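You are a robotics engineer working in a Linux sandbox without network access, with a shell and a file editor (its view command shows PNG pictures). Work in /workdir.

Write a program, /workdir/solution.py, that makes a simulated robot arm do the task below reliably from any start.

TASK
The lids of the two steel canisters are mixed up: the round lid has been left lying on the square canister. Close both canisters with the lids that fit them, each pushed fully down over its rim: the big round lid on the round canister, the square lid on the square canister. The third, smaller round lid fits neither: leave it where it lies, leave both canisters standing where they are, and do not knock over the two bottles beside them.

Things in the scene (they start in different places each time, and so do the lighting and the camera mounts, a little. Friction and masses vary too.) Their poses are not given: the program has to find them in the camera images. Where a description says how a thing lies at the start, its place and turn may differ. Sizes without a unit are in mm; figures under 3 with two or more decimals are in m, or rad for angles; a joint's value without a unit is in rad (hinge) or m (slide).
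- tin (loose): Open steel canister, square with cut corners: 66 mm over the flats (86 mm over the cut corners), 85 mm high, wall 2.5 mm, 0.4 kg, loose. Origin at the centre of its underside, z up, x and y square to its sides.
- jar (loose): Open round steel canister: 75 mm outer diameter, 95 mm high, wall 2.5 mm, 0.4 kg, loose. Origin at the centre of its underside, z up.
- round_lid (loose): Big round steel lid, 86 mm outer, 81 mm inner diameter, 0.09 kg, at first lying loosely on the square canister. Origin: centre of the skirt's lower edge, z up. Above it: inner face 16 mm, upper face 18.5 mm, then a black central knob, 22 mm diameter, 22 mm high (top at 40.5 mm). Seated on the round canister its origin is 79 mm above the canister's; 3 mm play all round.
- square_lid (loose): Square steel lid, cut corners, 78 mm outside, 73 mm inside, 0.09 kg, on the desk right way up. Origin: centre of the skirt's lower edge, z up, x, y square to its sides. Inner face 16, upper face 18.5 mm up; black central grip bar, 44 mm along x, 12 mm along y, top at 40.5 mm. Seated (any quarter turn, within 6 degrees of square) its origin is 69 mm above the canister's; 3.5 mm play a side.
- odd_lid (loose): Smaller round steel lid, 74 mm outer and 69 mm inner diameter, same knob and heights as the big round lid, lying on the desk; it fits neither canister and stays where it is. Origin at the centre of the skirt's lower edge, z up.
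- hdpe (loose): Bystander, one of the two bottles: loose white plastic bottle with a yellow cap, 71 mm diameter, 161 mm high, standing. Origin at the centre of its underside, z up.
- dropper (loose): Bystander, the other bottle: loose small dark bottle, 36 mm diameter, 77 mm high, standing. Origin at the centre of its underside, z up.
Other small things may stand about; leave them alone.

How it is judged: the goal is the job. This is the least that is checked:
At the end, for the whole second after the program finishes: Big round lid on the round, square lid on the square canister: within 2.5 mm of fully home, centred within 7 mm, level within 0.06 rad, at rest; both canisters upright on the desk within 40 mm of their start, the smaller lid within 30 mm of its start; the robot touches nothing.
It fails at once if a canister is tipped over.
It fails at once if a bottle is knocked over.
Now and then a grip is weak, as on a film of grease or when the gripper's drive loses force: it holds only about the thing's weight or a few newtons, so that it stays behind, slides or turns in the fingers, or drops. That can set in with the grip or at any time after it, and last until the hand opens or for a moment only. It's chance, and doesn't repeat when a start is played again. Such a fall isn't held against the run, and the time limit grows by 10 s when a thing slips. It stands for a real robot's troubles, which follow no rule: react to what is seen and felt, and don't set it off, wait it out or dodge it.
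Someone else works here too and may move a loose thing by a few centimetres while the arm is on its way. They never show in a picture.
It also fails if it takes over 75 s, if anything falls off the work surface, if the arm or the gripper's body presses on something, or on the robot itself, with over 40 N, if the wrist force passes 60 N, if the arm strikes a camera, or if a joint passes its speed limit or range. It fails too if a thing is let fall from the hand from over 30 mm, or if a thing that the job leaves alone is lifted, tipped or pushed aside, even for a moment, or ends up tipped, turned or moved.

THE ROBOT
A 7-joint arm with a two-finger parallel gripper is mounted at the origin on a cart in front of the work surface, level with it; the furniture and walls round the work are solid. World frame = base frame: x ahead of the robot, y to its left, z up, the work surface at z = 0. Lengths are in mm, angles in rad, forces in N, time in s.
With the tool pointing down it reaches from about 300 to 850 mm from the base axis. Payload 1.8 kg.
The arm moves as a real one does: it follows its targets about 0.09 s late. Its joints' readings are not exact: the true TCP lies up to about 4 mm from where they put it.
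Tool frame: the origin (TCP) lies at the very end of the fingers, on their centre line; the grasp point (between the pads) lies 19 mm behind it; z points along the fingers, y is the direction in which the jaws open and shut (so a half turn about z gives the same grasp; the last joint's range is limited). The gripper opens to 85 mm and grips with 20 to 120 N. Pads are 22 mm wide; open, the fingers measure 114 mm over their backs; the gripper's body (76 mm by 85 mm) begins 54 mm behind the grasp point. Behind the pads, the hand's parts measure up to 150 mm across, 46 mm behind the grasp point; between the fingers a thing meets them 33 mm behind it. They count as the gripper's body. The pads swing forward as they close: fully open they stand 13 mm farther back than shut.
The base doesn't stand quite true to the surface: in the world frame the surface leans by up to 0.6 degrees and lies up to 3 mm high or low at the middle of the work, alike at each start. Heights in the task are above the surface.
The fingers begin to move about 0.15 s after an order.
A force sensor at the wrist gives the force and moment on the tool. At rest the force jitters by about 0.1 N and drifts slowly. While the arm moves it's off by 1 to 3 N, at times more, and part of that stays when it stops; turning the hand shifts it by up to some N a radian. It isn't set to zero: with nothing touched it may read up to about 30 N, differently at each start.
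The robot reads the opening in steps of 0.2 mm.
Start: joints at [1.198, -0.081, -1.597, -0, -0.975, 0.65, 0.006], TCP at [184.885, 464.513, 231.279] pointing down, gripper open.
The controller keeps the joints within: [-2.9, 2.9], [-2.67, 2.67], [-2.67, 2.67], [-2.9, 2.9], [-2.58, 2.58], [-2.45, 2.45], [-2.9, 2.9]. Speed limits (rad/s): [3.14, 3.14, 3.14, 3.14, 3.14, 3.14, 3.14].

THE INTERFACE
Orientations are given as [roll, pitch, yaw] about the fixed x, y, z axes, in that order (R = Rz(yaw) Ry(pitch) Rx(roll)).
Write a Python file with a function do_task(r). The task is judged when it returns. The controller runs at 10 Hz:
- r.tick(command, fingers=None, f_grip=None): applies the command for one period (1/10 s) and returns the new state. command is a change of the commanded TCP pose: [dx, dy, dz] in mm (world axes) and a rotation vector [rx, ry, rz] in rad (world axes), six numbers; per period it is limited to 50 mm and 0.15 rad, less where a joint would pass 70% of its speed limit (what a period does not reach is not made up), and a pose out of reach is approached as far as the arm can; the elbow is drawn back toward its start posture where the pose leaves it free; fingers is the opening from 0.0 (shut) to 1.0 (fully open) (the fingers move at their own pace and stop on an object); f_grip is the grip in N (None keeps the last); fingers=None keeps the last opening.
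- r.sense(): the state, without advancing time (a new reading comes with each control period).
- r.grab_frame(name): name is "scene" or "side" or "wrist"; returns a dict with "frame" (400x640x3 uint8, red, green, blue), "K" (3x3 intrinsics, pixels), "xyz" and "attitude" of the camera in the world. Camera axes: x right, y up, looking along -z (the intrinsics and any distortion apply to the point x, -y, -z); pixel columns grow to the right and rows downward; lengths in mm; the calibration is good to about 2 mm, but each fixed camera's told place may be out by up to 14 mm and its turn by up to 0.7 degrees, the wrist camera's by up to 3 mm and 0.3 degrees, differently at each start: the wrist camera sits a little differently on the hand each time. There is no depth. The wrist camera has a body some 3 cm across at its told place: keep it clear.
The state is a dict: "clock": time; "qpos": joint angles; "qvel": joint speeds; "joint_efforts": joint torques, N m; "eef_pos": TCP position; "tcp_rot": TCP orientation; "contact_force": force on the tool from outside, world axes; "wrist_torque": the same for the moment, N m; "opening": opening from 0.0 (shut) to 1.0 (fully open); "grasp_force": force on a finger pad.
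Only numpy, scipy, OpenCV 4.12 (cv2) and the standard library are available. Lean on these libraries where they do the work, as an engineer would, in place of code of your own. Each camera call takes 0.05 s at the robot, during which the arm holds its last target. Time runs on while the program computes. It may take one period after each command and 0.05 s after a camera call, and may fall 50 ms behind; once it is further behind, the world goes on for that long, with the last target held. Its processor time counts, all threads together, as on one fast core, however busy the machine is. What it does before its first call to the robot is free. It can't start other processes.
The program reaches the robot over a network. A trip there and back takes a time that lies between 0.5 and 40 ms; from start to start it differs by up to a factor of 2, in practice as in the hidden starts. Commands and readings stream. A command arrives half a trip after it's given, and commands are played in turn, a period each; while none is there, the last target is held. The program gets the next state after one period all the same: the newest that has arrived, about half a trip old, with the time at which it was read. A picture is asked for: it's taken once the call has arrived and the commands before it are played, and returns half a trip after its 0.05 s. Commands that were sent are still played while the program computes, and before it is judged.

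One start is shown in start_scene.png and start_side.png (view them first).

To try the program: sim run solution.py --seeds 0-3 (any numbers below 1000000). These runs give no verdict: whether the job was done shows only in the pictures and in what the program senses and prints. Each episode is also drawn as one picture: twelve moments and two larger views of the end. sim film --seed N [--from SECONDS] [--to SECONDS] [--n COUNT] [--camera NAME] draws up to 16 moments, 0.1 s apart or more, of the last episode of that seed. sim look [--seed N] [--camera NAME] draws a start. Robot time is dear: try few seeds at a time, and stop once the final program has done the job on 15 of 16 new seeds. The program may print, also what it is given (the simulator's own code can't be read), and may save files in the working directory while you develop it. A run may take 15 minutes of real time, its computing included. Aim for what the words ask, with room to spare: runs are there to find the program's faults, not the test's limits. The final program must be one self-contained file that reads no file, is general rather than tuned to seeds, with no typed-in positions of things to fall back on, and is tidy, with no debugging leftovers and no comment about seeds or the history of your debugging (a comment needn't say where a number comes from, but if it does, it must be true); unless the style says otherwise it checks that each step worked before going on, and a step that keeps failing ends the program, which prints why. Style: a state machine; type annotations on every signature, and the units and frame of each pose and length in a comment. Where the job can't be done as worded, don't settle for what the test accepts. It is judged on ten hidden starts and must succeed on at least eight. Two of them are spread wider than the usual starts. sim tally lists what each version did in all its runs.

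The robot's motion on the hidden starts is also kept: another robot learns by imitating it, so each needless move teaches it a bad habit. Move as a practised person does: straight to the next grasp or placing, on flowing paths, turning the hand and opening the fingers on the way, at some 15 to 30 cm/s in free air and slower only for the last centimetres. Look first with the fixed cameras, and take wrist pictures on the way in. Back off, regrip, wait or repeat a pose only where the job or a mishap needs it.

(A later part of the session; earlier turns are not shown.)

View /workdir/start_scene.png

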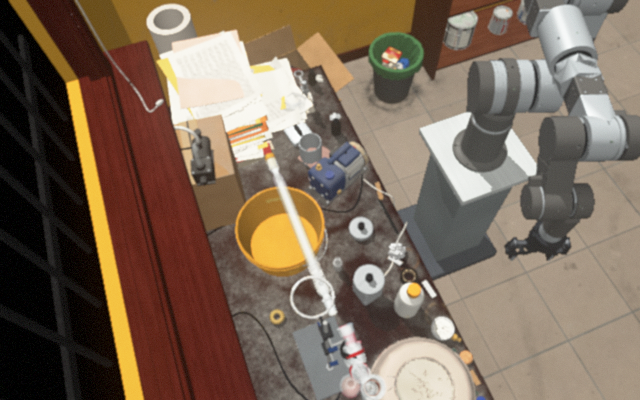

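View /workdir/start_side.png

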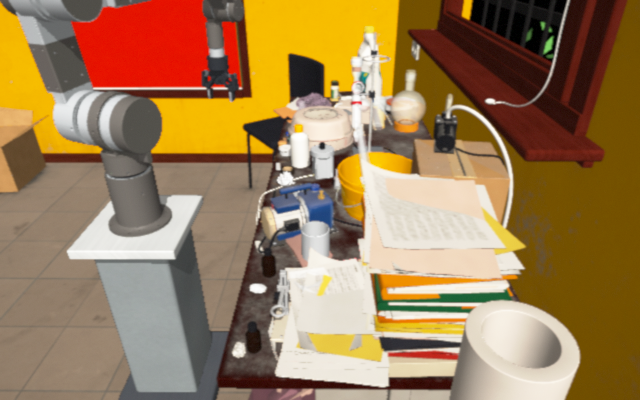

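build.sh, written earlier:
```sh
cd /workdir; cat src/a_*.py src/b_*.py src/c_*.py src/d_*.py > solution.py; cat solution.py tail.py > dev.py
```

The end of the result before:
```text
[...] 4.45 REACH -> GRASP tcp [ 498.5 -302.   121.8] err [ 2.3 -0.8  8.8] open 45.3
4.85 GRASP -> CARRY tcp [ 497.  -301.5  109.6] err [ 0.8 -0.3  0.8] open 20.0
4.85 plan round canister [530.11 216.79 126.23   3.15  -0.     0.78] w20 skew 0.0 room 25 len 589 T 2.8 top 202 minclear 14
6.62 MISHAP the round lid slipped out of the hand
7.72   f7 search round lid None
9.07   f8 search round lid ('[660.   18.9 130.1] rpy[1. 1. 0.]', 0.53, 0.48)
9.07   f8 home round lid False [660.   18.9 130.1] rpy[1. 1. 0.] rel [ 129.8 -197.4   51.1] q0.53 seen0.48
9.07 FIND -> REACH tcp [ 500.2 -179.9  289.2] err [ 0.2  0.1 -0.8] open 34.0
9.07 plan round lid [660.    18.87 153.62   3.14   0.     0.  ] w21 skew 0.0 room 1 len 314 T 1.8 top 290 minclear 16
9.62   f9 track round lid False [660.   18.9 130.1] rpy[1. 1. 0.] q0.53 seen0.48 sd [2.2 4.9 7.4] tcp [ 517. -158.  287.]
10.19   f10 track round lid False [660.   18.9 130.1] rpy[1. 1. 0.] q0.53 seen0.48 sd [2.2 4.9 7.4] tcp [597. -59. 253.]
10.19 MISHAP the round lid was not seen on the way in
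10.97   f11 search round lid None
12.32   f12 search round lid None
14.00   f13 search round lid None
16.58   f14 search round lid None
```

```bash
cd /workdir; python3 show.py data/r_228307256.pkl 23 26 27 28 >/dev/null; cp pics/s.png pics/s2.png; python3 show.py data/r_228306501.pkl 7 8 11 13 >/dev/null; python3 -c "
import cv2,numpy as np
cv2.imwrite('pics/s.png',np.vstack([cv2.imread('pics/s2.png'),cv2.imread('pics/s.png')]))"; sim film --seed 3 --from 5.9 --to 7.0 --n 8 --camera side
```

View /workdir/pics/s.png

```text
picture: /workdir/pics/part_3_3.png
```

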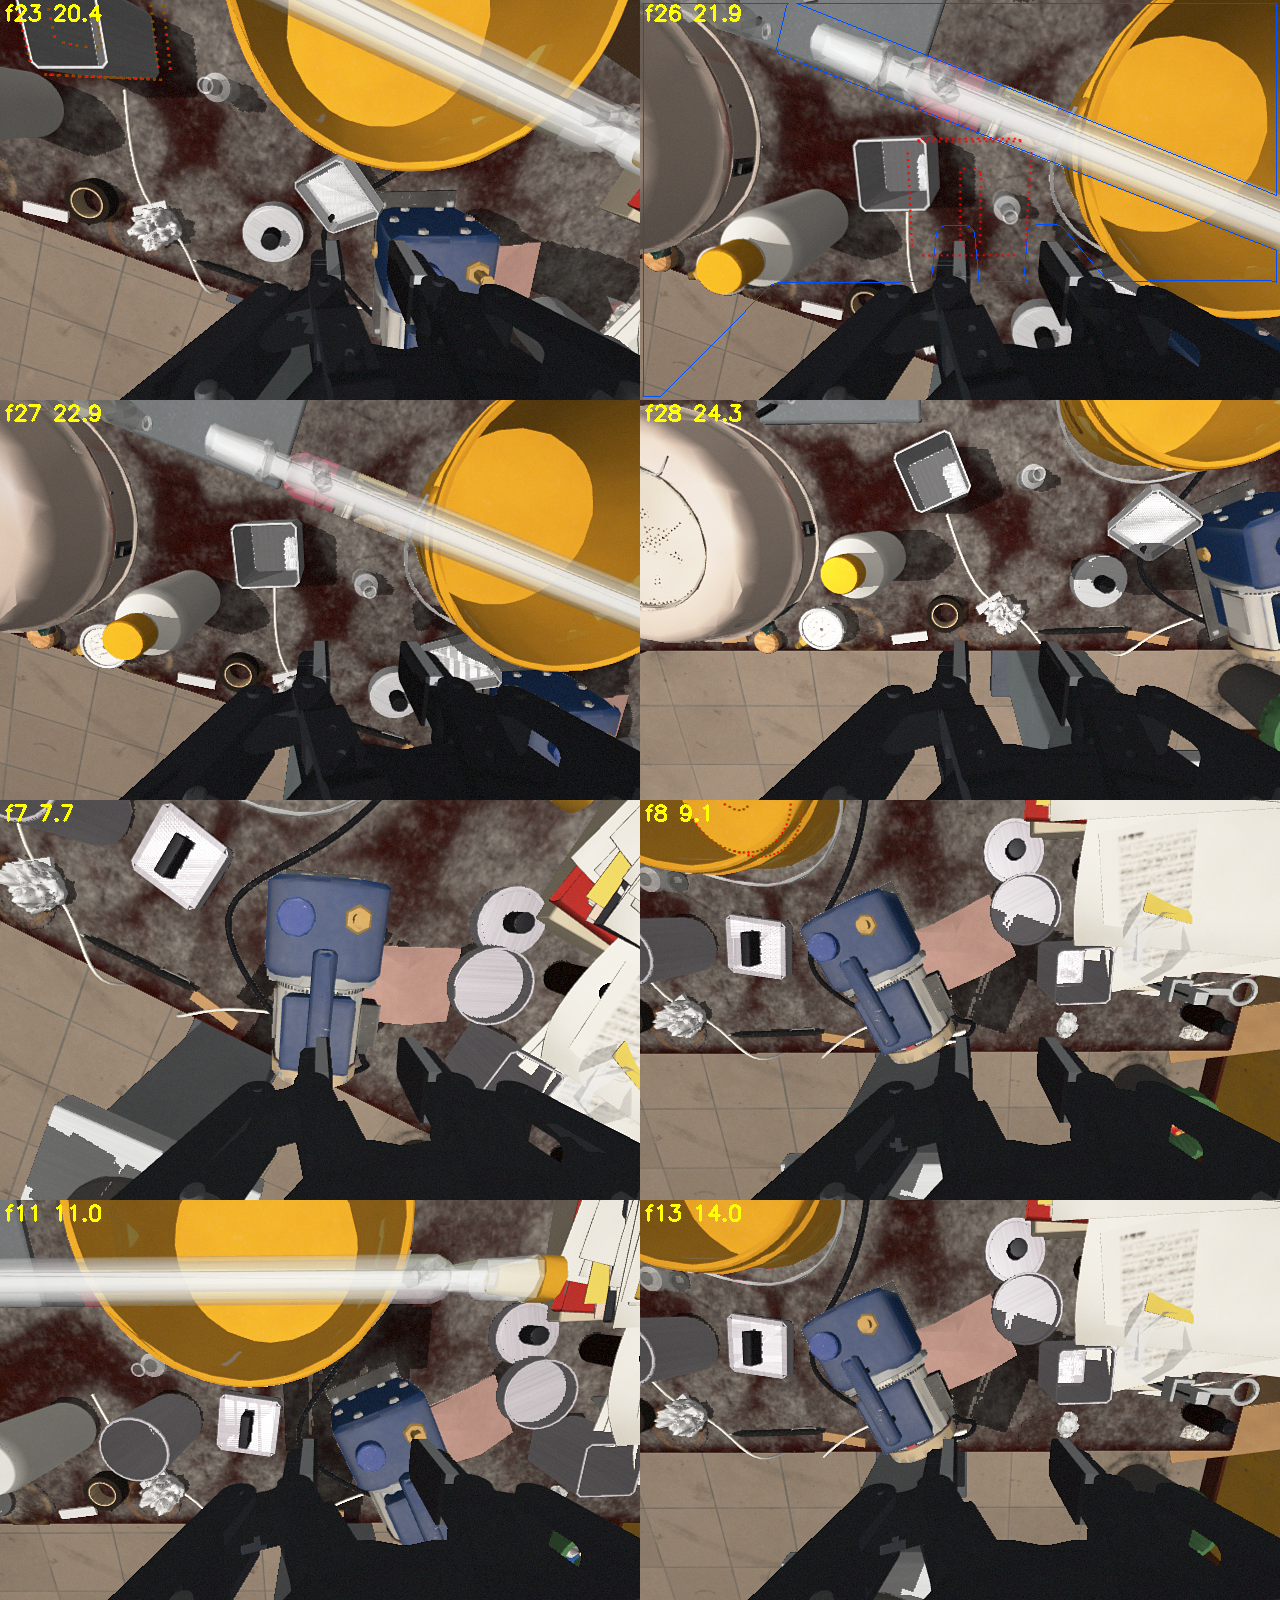

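```bash
cd /workdir; export OPENBLAS_NUM_THREADS=1; python3 - <<'E'
from ed import *
rep(C,"def hand_near","def backward",'''def hand_near(poses: Array, yaw: float) -> Array:
    """TCP Poses (..., 4, 4) as Hands (..., 6), their yaws within a half turn of `yaw` (rad)."""
    roll, pitch, turn = Rotation.from_matrix(poses[..., :3, :3]).as_euler("xyz").T
    angles = np.stack([roll % (2 * np.pi), pitch, yaw + wrap(turn - yaw)], -1)
    return np.concatenate([poses[..., :3, 3], angles], -1)


def bearing(places: Array) -> Array:
    """Direction (rad, world) from the base to points or Hands."""
    return np.arctan2(places[..., 1], places[..., 0])


''')
sub(C,[('''            cost -= 600 * (np.interp(self.sight(hands), (0, 0.3, 0.65), (0, 0.2, 1))
                           * np.exp(-(far / 210) ** 2)).max(1)''','''            worth = np.interp(self.sight(hands), (0.15, 0.65), (0, 1))
            cost -= (worth * (400 + 600 * np.exp(-(far / 210) ** 2))).max(1)''')])
rep(D,"    def goal(","    def room(",'''    def goal(self, target: Shape, offsets: Array, yaw: float) -> Array:
        """The Hands for Option offsets (..., 4, 4), their yaws near `yaw` (rad)."""
        pose = self.bench.things[target].pose
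        if target.grip:
            return hand_near((pose if tilt_of(pose) > 0.06 else level(pose)) @ offsets, yaw)
        return hand_near(level(pose) @ offsets @ np.linalg.inv(self.in_hand), yaw)

''')
rep(D,"    def choose(","    def plan(",'''    def crowding(self, target: Shape, hands: Array, width: float) -> Array:
        """Cost of want of room, or of wrist range, for grasping or placing with these Hands (n, 6).

        `width` is that of the knob or bar between the jaws (mm).
        """
        if target.grip:
            ways = -Rotation.from_euler("xyz", hands[:, 3:]).as_matrix()[:, :, 2]
            depths, opening = np.array([0, 25, 50, 90]), width + JAW_PLAY   # mm
        else:
            ways = np.tile(UP, (len(hands), 1))
            depths, opening = np.array([-HOVER - LID_DEPTH, 0, 25, 60]), width + RELEASE_PLAY   # mm
        approaches = hands[:, None] + depths[:, None] * np.pad(ways, ((0, 0), (0, 3)))[:, None]
        things = self.bench.things
        beneath = [shape for shape in (JAR, TIN) if gap(things[shape].pose, things[target].pose) < 45]
        rooms = clearance(approaches, hand_spheres(opening, self.arm.mount[:3, 3]),
                          self.bench.obstacles(self.lid, *beneath))
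        room = (rooms + [0, 0, 3, 12]).min(1)   # mm; a route can bend away from the far end
        out_of_range = np.abs(hands[:, 5] - bearing(hands)) > WRIST_RANGE
        return 1.2 * np.maximum(18 - room, 0) + 8 * np.maximum(7 - room, 0) + 1e4 * out_of_range

    def placing_crowding(self, grasp: Option) -> float:
        """The least crowding at the canister for a lid held with this grasp."""
        pose = level(self.bench.things[self.canister].pose)
        seats = np.array([seat.offset for seat in SEATS[self.canister]])
        hands = hand_near(pose @ seats @ grasp.offset, bearing(pose[:3, 3]))
        return float(self.crowding(self.canister, hands, grasp.width).min())

    def choose(self, target: Shape, start: Hand) -> tuple[Option, Hand]:
        """The grasp or placing that best combines room round the hand, little turning and a view."""
        options = GRASPS[target] if target.grip else SEATS[target]
        place = self.bench.things[target].pose[:3, 3]
        hands = self.goal(target, np.array([option.offset for option in options]), bearing(place))
        cost = np.array([option.cost - 15 * (option is self.option) + 80 * self.bumped.count(option)
                         for option in options])
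        widths = np.array([option.width or self.width for option in options]).round()
        for width in np.unique(widths):
            cost[widths == width] += self.crowding(target, hands[widths == width], width)
        cost += 7 * (hands[:, 5] - start[5]) ** 2 + 3 * (hands[:, 5] - bearing(hands)) ** 2
        # The camera sits on the hand's x side: ahead of the fingers it sees the target longest.
        way = place[:2] - start[:2]
        leading = np.c_[np.cos(hands[:, 5]), np.sin(hands[:, 5])] @ way / max(np.linalg.norm(way), 120.0)
        if target.grip:
            by_lean = {option.lean: option for option in options if not option.skew}
            later = {lean: self.placing_crowding(option) for lean, option in by_lean.items()}
            cost += 10 * np.maximum(-leading, 0) + [0.7 * later[option.lean] for option in options]
        else:
            cost += 30 * np.maximum(-leading, 0) - 22 * leading
        return options[cost.argmin()], hands[cost.argmin()]

''')
sub(D,[("self.goal(target, self.option, route.goal[5])","self.goal(target, self.option.offset, route.goal[5])"),
("    skew: float = 0.0   # by","    lean: float = 0.0   # of the hand about the jaws' axis (rad)\n    skew: float = 0.0   # by"),
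("(width > 30), skew))","(width > 30), lean, skew))"),
("    leans = (0.0, 0.17, -0.17, 0.3, -0.3, 0.42, -0.42, 0.54, -0.54) if lid.period else (0.0, 0.25, -0.25)\n","    leans = (0.0, 0.17, -0.17, 0.3, -0.3, 0.42, -0.42, 0.54, -0.54)[:9 if lid.period else 7]\n"),
("np.abs(angles[2] - np.arctan2(near[:, 1], near[:, 0]))","np.abs(angles[2] - bearing(near))"),
('''        if skirt > 9 - LID_DEPTH:
            self.exit = Straight(UP, 25.0, 60.0)
            raise Mishap(self.canister, "did not take the lid")
''','''        if skirt > 9 - LID_DEPTH:
            arm.step()
            arm.step()
            self.wrist_view()   # the lid may only have slid down in the fingers
            if (arm.tcp @ self.in_hand)[2, 3] - rim > 10 - LID_DEPTH:
                self.exit = Straight(UP, 25.0, 60.0)
                raise Mishap(self.canister, "did not take the lid")
'''),
('''    def best_fit(self, view: View, shape: Shape, starts: list[Estimate]) -> Estimate | None:
        """The most convincing fit from these priors; one that shows little counts for less."""
        fits = [fit(view, shape, start.pose, start) for start in starts]
        fits''','''    def best_of(self, view: View, shape: Shape, fits: list[Estimate]) -> Estimate | None:
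        """The most convincing of these fits, if any is; one that shows little counts for less."""
        fits'''),
("self.best_fit(view, shape, [loose_prior(shape, pose, height, tilt) for pose in starts])","self.best_of(view, shape, [fit(view, shape, pose, loose_prior(shape, pose, height, tilt))\n                                         for pose in starts])")])
rep(D,"        if not shape.grip:\n            return self.best_fit","# -----------",'''        if not shape.grip:
            return self.best_of(view, shape, [fit(view, shape, pose, loose_prior(shape, pose, 3.5, 0.008))
                                              for pose in candidates(view, shape, area, 0.0, 6)])
        fits = [fit(view, shape, pose, loose_prior(shape, pose, 20.0, 0.25), (12.0, 8.0, 6.0, 4.0, 3.0, 2.0))
                for z in (-15.0, 10.0, 35.0, 70.0, 90.0, 115.0)     # mm
                for pose in candidates(view, shape, area, z, 4)]
        supports = self.obstacles(shape)
        return self.best_of(view, shape, [
            e for e in fits if e.quality > 0.6 and e.seen > 0.6 and tilt_of(e.pose) < 0.8
            and (e.pose[2, 3] < 40 or distance_to(supports, e.pose[:3, 3]) < 25)])


''')
sub(B,[("peaks(scores.max(0), area, z + 10, -10.0)","peaks(scores.max(0), area, max(z, 0.0) + 10, -10.0)")])
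sub(D,[("        self.held_fit = best\n","")])
rep('tail.py',"def _he","def _ho",'''_fit=fit;_LF=[None]
def fit(*a,**k):
    _LF[0]=_fit(*a,**k); return _LF[0]
def _he(s,v,view,tcp):
    e=_LF[0]; _say('  f%d held'%(len(LOG['frames'])-1),_p(np.diag([1,-1,-1,1])@s.in_hand),'q%.2f seen%.2f'%(e.quality,e.seen))
    LOG['frames'][-1]['draw'].append((s.lid.name,tcp@s.in_hand,e.quality>.5))
''')
sub('tail.py',[("s.best_room","s.crowding(t,r.goal[None],s.width)[0]"),("room %.0f","crowd %.0f")])
sub('t5.py',[("J.best_room","J.crowding(tg,r.goal[None],J.width)[0]"),("0 and print(line,","len(sys.argv)>1 and print(line,")])
E
sh build.sh; python3 t5.py 1 | cut -c1-250; cat > t7.py <<'E'
from common import *
import solution as m,time
d=load()[0];B=m.Bench(m.View(d['scene']),m.View(d['side']));B.things[m.ODD_LID].pose[:2,3]=0;B.white_bottle=None
rng=np.random.default_rng(1)
for fn,i,sh,p in (('data/r_228307256.pkl',8,m.ROUND_LID,(564.9,132.2,-1.6)),('data/r_228204263.pkl',18,m.SQUARE_LID,(500.3,167.4,-4.1))):
  f=pickle.load(open(fn,'rb'))['frames'][i]
  for tilt in (.15,.3,.45,.6):
    out=[]
    for a in np.arange(6)*1.05:
        V=m.View(f);V.clear[283:]=0;P=m.make_pose(p);Q=m.displaced(P,np.array([0,0,40*np.sin(tilt),tilt*np.cos(a),tilt*np.sin(a),0]))
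        V.camera=Q@np.linalg.inv(P)@V.camera;V.to_camera=np.linalg.inv(V.camera);t=time.process_time()
        e=B.search(V,sh);t=time.process_time()-t
        out.append('none' if e is None else '%.1f/%.2f'%(np.linalg.norm(e.pose[:3,3]-Q[:3,3]),np.arccos(min(1,e.pose[:3,2]@Q[:3,2]))))
    print(sh.name,tilt,out,'%.2f'%t)
E
python3 t7.py
```

```text
 0 | y 0.0 l 0.0 w21  r  0 c 25 T3.6 z235 n3 d 21 | y 0.0 l 0.0 w21  r  7 c 13 T3.0 z216 n3 d 38 | y 0.7 l-0.4 w44  r 11 c  9 T2.8 z226 n3 d 19 | y-0.6 l-0.4 w44  r  0 c 14 T2.1 z174 n1 d 73 11.4 42ms
 1 | y 0.0 l 0.0 w21  r  0 c 25 T2.3 z236 n3 d 13 | y-1.0 l 0.0 w21  r  0 c 25 T2.7 z205 n3 d 37 | y 0.4 l 0.0 w12  r  0 c 14 T2.4 z188 n3 d 10 | y 0.4 l 0.0 w12  r  0 c 20 T1.5 z159 n3 d 28 9.0 37ms
 2 | y-0.0 l 0.0 w21  r  5 c 25 T3.8 z236 n3 d 10 | y 0.8 l 0.0 w21  r  0 c 14 T2.8 z202 n3 d 35 | y-0.2 l 0.0 w12  r  6 c 11 T1.6 z157 n3 d  9 | y-1.5 l 0.0 w12  r 10 c 10 T3.0 z283 n2 d 38 11.2 39ms
    3 square canister c2 2 top 256 1 [ 582.4 -148.2  107.3    3.1    0.    -1.1] [496. -72.   0.  98.   0.] [-43.   -0.   14.5  10. ]
 3 | y 1.2 l 0.0 w22  r  8 c 25 T2.4 z231 n3 d 12 | y-0.4 l 0.0 w22  r  0 c 22 T3.2 z212 n3 d 49 | y-1.3 l 0.0 w44  r  0 c 18 T1.6 z151 n3 d 14 | y 1.6 l 0.0 w44  r 98 c  2 T3.6 z256 n2 d 37 10.7 39ms
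 4 | y-0.0 l 0.0 w21  r  0 c 25 T3.7 z236 n3 d 18 | y 0.8 l 0.0 w21  r  0 c 20 T3.3 z207 n3 d 31 | y 0.5 l 0.0 w12  r  0 c 11 T1.7 z156 n2 d 14 | y-0.3 l 0.0 w12  r  0 c 16 T2.8 z207 n3 d 53 11.5 41ms
    5 square lid c5 3 top 154 56 [ 679.3 -158.7   54.1    3.1    0.4   -2.8] [ 806. -424.    0.  270.    0.] [  0.  -49.1 -82.   19. ]
    5 square canister c5 1 top 242 4 [ 629.7 -165.5  170.5    3.1    0.4   -2.8] [688. 120. 162. 162.   0.] [-28.9  -0.   33.7  10. ]
 5 | y 0.0 l 0.0 w21  r  0 c 25 T2.2 z231 n3 d 15 | y-1.3 l 0.0 w21  r  0 c 22 T3.0 z199 n2 d 25 | y-2.8 l 0.4 w12s r 40 c  5 T2.3 z154 n3 d 33 | y-1.7 l 0.4 w12  r  0 c  5 T3.5 z242 n1 d  2 11.0 40ms
 6 | y 0.0 l 0.0 w21  r  0 c 25 T3.6 z235 n3 d 13 | y 0.8 l 0.0 w21  r  0 c 15 T3.7 z212 n2 d 30 | y 0.8 l 0.0 w12  r  0 c 12 T2.0 z190 n2 d 15 | y-0.6 l 0.0 w12  r  0 c 25 T2.8 z205 n3 d 41 12.2 39ms
    7 square canister c-0 2 top 299 4 [ 627.6 -159.3  179.7    3.1   -0.3    0.4] [688. 120. 162. 162.   0.] [33.9 -0.  29.1 10. ]
 7 | y 0.0 l 0.0 w21  r  3 c 16 T2.2 z231 n3 d 16 | y-0.8 l 0.0 w21  r  0 c 16 T3.1 z212 n3 d 33 | y 0.4 l-0.3 w44  r 38 c  9 T1.8 z151 n3 d 17 | y 1.1 l-0.3 w44  r  0 c -0 T3.8 z299 n2 d 56 10.8 39ms
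 8 | y 0.0 l 0.0 w21  r  0 c 25 T2.2 z231 n3 d 12 | y-0.8 l 0.0 w21  r  0 c 25 T2.7 z217 n3 d 42 | y 0.6 l-0.5 w12s r 43 c 12 T2.0 z149 n3 d 31 | y 0.9 l-0.5 w12  r  0 c  5 T3.2 z232 n2 d 85 10.0 38ms
 9 | y-0.0 l 0.0 w21  r  0 c 25 T2.3 z236 n3 d 12 | y-1.1 l 0.0 w21  r  0 c 21 T3.2 z216 n3 d 33 | y-1.8 l 0.0 w12  r  7 c 12 T1.6 z154 n3 d 15 | y-0.1 l 0.0 w12  r  0 c 15 T3.1 z237 n2 d 55 10.2 41ms
10 | y 0.0 l 0.0 w21  r  0 c 25 T3.4 z235 n3 d 19 | y 0.8 l 0.0 w21  r  0 c 21 T2.8 z198 n3 d 31 | y 0.4 l-0.3 w44  r 13 c 15 T2.8 z175 n3 d 16 | y-1.9 l-0.3 w44  r  0 c 10 T3.0 z198 n1 d 72 12.1 40ms
11 | y-0.0 l 0.0 w21  r  0 c 25 T2.3 z231 n3 d 22 | y-0.8 l 0.0 w21  r  0 c 21 T2.7 z209 n3 d 28 | y-0.5 l 0.0 w44  r  0 c 21 T2.1 z188 n3 d  2 | y 0.0 l 0.0 w44  r  0 c 18 T1.7 z153 n2 d 44 8.7 39ms
12 | y 0.0 l 0.0 w21  r  0 c 25 T3.6 z236 n3 d 13 | y 0.8 l 0.0 w21  r  0 c 18 T2.9 z197 n3 d 34 | y-0.4 l 0.0 w12  r  0 c 12 T1.8 z157 n3 d 13 | y-0.2 l 0.0 w12  r  0 c 21 T2.5 z213 n3 d 46 10.8 39ms
13 | y 0.0 l 0.0 w21  r  0 c 25 T3.5 z235 n3 d 12 | y 0.8 l 0.0 w21  r  0 c 22 T2.9 z205 n3 d 24 | y 0.9 l 0.0 w12  r  0 c 12 T1.8 z166 n1 d 13 | y 0.1 l 0.0 w12  r  0 c 25 T2.5 z219 n2 d 60 10.7 40ms
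14 | y-0.0 l 0.0 w21  r  0 c 25 T3.4 z235 n3 d 18 | y 0.0 l 0.0 w21  r  7 c  7 T2.9 z215 n3 d 43 | y 0.5 l 0.0 w12  r  0 c 11 T1.7 z157 n1 d  9 | y-0.4 l 0.0 w12  r  0 c 19 T2.4 z201 n3 d 40 10.5 39ms
15 | y 0.0 l 0.0 w21  r  0 c 25 T2.3 z234 n3 d 16 | y-1.1 l 0.0 w21  r  0 c 25 T2.9 z210 n3 d 40 | y-0.3 l-0.5 w12s r 40 c 12 T1.8 z154 n3 d 34 | y 0.3 l-0.5 w12  r  0 c 14 T3.1 z211 n3 d 62 10.1 40ms
16 | y 0.0 l 0.0 w21  r  0 c 25 T2.2 z231 n3 d 11 | y-0.8 l 0.0 w21  r  0 c 25 T3.1 z211 n3 d 28 | y 0.0 l 0.0 w12  r  4 c 13 T2.5 z185 n3 d 13 | y 1.4 l 0.0 w12  r  0 c 18 T2.0 z158 n3 d 31 9.8 38ms
17 | y-0.0 l 0.0 w21  r  0 c 25 T3.5 z236 n3 d 15 | y 1.0 l 0.0 w21  r  0 c 17 T2.9 z208 n2 d 36 | y 1.5 l 0.0 w12  r  0 c 11 T1.5 z151 n2 d 10 | y-0.7 l 0.0 w12  r  0 c 16 T3.0 z210 n3 d 47 10.9 41ms
18 | y-0.0 l 0.0 w21  r  0 c 25 T3.5 z235 n3 d 12 | y 0.8 l 0.0 w21  r  0 c 21 T3.2 z215 n3 d 24 | y 0.9 l 0.0 w12  r  0 c 13 T3.2 z194 n2 d  8 | y 2.0 l 0.0 w12  r  0 c 20 T1.7 z158 n2 d 28 11.7 40ms
19 | y 0.4 l 0.0 w22  r  0 c 22 T3.8 z235 n3 d 21 | y 0.9 l 0.0 w22  r  6 c 16 T3.2 z210 n3 d 31 | y 0.3 l-0.4 w12  r 12 c 12 T2.9 z174 n3 d 23 | y-0.9 l-0.4 w12  r  0 c 16 T1.8 z151 n2 d 60 11.7 39ms
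20 | y-0.0 l 0.0 w21  r  0 c 25 T3.6 z235 n3 d 20 | y 0.8 l 0.0 w21  r  0 c 23 T2.9 z203 n3 d 29 | y 0.2 l 0.0 w12  r  0 c 12 T1.7 z163 n2 d 13 | y-1.5 l 0.0 w12  r  0 c 18 T2.5 z217 n3 d 46 10.6 38ms
21 | y-0.0 l 0.0 w21  r  0 c 25 T2.3 z236 n3 d 12 | y-0.8 l 0.0 w21  r  0 c 25 T2.8 z212 n3 d 38 | y 0.3 l 0.0 w12  r  2 c 12 T2.3 z198 n3 d  9 | y 0.2 l 0.0 w12  r  0 c 24 T1.6 z156 n2 d 42 9.1 43ms
22 | y-0.0 l 0.0 w21  r  0 c 25 T2.3 z231 n3 d 11 | y-1.0 l 0.0 w21  r  0 c 20 T2.7 z203 n3 d 35 | y-0.3 l 0.0 w12  r  0 c 11 T1.5 z156 n3 d 15 | y 1.1 l 0.0 w12  r  0 c 19 T2.9 z198 n3 d 34 9.4 43ms
23 | y-0.0 l 0.0 w21  r  0 c 25 T3.6 z236 n3 d 11 | y 0.8 l 0.0 w21  r  0 c 21 T3.2 z207 n3 d 29 | y-0.4 l 0.0 w12  r  0 c 14 T3.0 z190 n3 d  8 | y-2.1 l 0.0 w12  r  0 c 13 T2.2 z171 n3 d 42 12.1 41ms
24 | y-0.0 l 0.0 w21  r  0 c 24 T3.6 z236 n3 d 16 | y 0.8 l 0.0 w21  r  0 c 21 T3.3 z213 n3 d 35 | y 0.0 l 0.0 w12  r  0 c 13 T2.1 z175 n3 d 15 | y-0.6 l 0.0 w12  r  0 c 20 T2.5 z208 n3 d 45 11.5 37ms
25 | y 0.0 l 0.0 w21  r  0 c 25 T2.2 z231 n3 d 16 | y-1.0 l 0.0 w21  r  0 c 22 T3.1 z216 n3 d 30 | y-0.6 l 0.0 w12  r  0 c 12 T2.2 z177 n3 d 13 | y 0.6 l 0.0 w12  r  0 c 25 T2.0 z158 n3 d 38 9.5 39ms
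26 | y 0.4 l 0.0 w22  r  1 c 18 T3.7 z237 n3 d 12 | y 1.2 l 0.0 w22  r  0 c 17 T3.4 z221 n2 d 26 | y 0.4 l-0.2 w12  r  3 c 13 T2.1 z185 n3 d 11 | y-0.0 l-0.2 w12  r  0 c 11 T2.7 z223 n3 d 58 11.9 38ms
27 | y 0.0 l 0.0 w21  r  0 c 25 T2.3 z234 n3 d 16 | y-1.1 l 0.0 w21  r  0 c 20 T2.9 z211 n3 d 35 | y-2.6 l 0.5 w12  r  6 c 11 T2.2 z152 n3 d 35 | y-1.6 l 0.5 w12  r  0 c 17 T3.2 z222 n1 d  3 10.6 40ms
28 | y 0.0 l 0.0 w21  r  0 c 25 T2.2 z231 n3 d 21 | y-0.8 l 0.0 w21  r  0 c 20 T2.8 z199 n3 d 38 | y 0.9 l 0.0 w12  r  0 c 13 T2.6 z191 n3 d 17 | y 1.1 l 0.0 w12  r  0 c 21 T1.6 z158 n3 d 33 9.1 37ms
29 | y 1.2 l 0.0 w22  r  0 c 25 T2.3 z231 n3 d 15 | y-0.4 l-0.0 w22  r  0 c 25 T3.3 z211 n3 d 43 | y 0.1 l 0.0 w44  r  0 c 22 T1.5 z152 n3 d  9 | y 1.0 l 0.0 w44  r  0 c 21 T3.2 z211 n2 d 42 10.4 39ms
30 | y-0.0 l 0.0 w21  r  0 c 25 T3.5 z235 n3 d 16 | y 0.8 l 0.0 w21  r  0 c 20 T2.6 z207 n3 d 41 | y-0.0 l-0.5 w12s r 37 c 13 T2.6 z181 n3 d 30 | y-2.1 l-0.5 w12  r  0 c 12 T2.4 z159 n3 d 67 11.2 42ms
31 | y 0.0 l 0.0 w21  r  0 c 25 T2.2 z231 n3 d 18 | y-0.8 l 0.0 w21  r  0 c 21 T2.6 z202 n3 d 32 | y 0.2 l 0.0 w12  r  3 c 13 T2.2 z180 n3 d 20 | y 0.6 l 0.0 w12  r  0 c 19 T1.5 z159 n3 d 28 8.6 39ms
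32 | y 0.0 l 0.0 w21  r  0 c 25 T3.7 z236 n3 d 10 | y 0.8 l 0.0 w21  r  0 c 22 T3.2 z208 n3 d 31 | y 1.3 l 0.0 w12  r  0 c 12 T2.1 z167 n1 d  7 | y 0.2 l 0.0 w12  r  0 c 19 T2.5 z204 n2 d 84 11.5 39ms
33 | y 0.0 l 0.0 w21  r  0 c 25 T3.5 z235 n3 d 20 | y 0.8 l 0.0 w21  r  0 c 22 T2.9 z200 n3 d 34 | y 0.6 l 0.0 w12  r  0 c 12 T1.7 z164 n2 d  8 | y-0.4 l 0.0 w12  r  0 c 23 T2.5 z213 n3 d 40 10.5 41ms
34 | y 0.0 l 0.0 w21  r  0 c 25 T3.6 z236 n3 d 14 | y 0.3 l 0.0 w21  r  0 c 17 T3.1 z207 n3 d 28 | y 1.0 l 0.0 w12  r  2 c 12 T1.9 z159 n1 d 15 | y-0.7 l 0.0 w12  r  0 c 19 T2.6 z199 n3 d 49 11.2 42ms
35 | y 0.0 l 0.0 w21  r  0 c 25 T2.1 z231 n3 d 22 | y-1.0 l 0.0 w21  r  0 c 25 T3.1 z211 n3 d 27 | y-0.6 l 0.0 w12  r  0 c 13 T2.4 z193 n3 d 11 | y 0.5 l 0.0 w12  r  0 c 24 T1.8 z155 n3 d 30 9.5 40ms
36 | y 1.2 l 0.0 w22  r  0 c 25 T2.2 z231 n3 d 18 | y-0.4 l 0.0 w22  r  0 c 19 T3.5 z224 n3 d 51 | y-0.0 l 0.0 w12  r  0 c 13 T2.5 z181 n3 d 14 | y 0.8 l 0.0 w12  r  0 c 17 T2.4 z228 n3 d 30 10.6 40ms
37 | y-0.0 l 0.0 w21  r  0 c 25 T3.7 z236 n3 d 13 | y 0.8 l 0.0 w21  r  0 c 21 T2.9 z199 n3 d 40 | y-0.2 l 0.0 w12  r  0 c 11 T1.8 z158 n2 d  9 | y-0.2 l 0.0 w12  r  0 c 18 T2.5 z208 n3 d 62 10.9 44ms
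38 | y-0.0 l 0.0 w21  r  0 c 25 T2.1 z231 n3 d 16 | y-1.0 l 0.0 w21  r  0 c 19 T3.4 z202 n3 d 46 | y-0.5 l 0.0 w44  r  0 c 21 T2.6 z194 n3 d  7 | y-0.1 l 0.0 w44  r  0 c 25 T2.1 z161 n3 d 32 10.2 39ms
39 | y 0.0 l 0.0 w21  r  0 c 25 T3.5 z235 n3 d 15 | y 1.1 l 0.0 w21  r  7 c 20 T3.2 z215 n2 d 32 | y-0.8 l-0.3 w12  r  2 c 14 T2.9 z181 n3 d 23 | y-1.0 l-0.3 w12  r  0 c 18 T1.6 z163 n1 d 82 11.3 43ms
10.618521583931823
round lid 0.15 ['0.1/0.06', '0.3/0.05', '0.3/0.06', '0.3/0.06', '0.1/0.06', '0.1/0.06'] 0.30
round lid 0.3 ['0.2/0.06', '0.4/0.06', '0.6/0.07', '0.6/0.07', '0.3/0.06', '0.3/0.06'] 0.45
round lid 0.45 ['0.2/0.05', '0.3/0.05', '0.3/0.07', '0.6/0.07', '3.6/0.33', '0.4/0.07'] 0.51
round lid 0.6 ['0.2/0.05', '0.3/0.03', '0.9/0.06', '3.6/0.32', '3.6/0.32', '0.5/0.07'] 0.27
square lid 0.15 ['0.1/0.02', '0.1/0.02', '0.1/0.02', '0.0/0.02', '0.0/0.02', '0.0/0.02'] 0.57
square lid 0.3 ['0.1/0.02', '0.1/0.02', '0.1/0.02', '0.0/0.02', '0.0/0.02', '0.0/0.02'] 0.47
square lid 0.45 ['0.1/0.02', '0.1/0.02', '0.1/0.02', '0.1/0.02', '2.6/0.10', '0.0/0.02'] 0.52
square lid 0.6 ['0.1/0.03', 'none', '0.3/0.04', '3.8/0.20', 'none', '0.8/0.03'] 0.39
```

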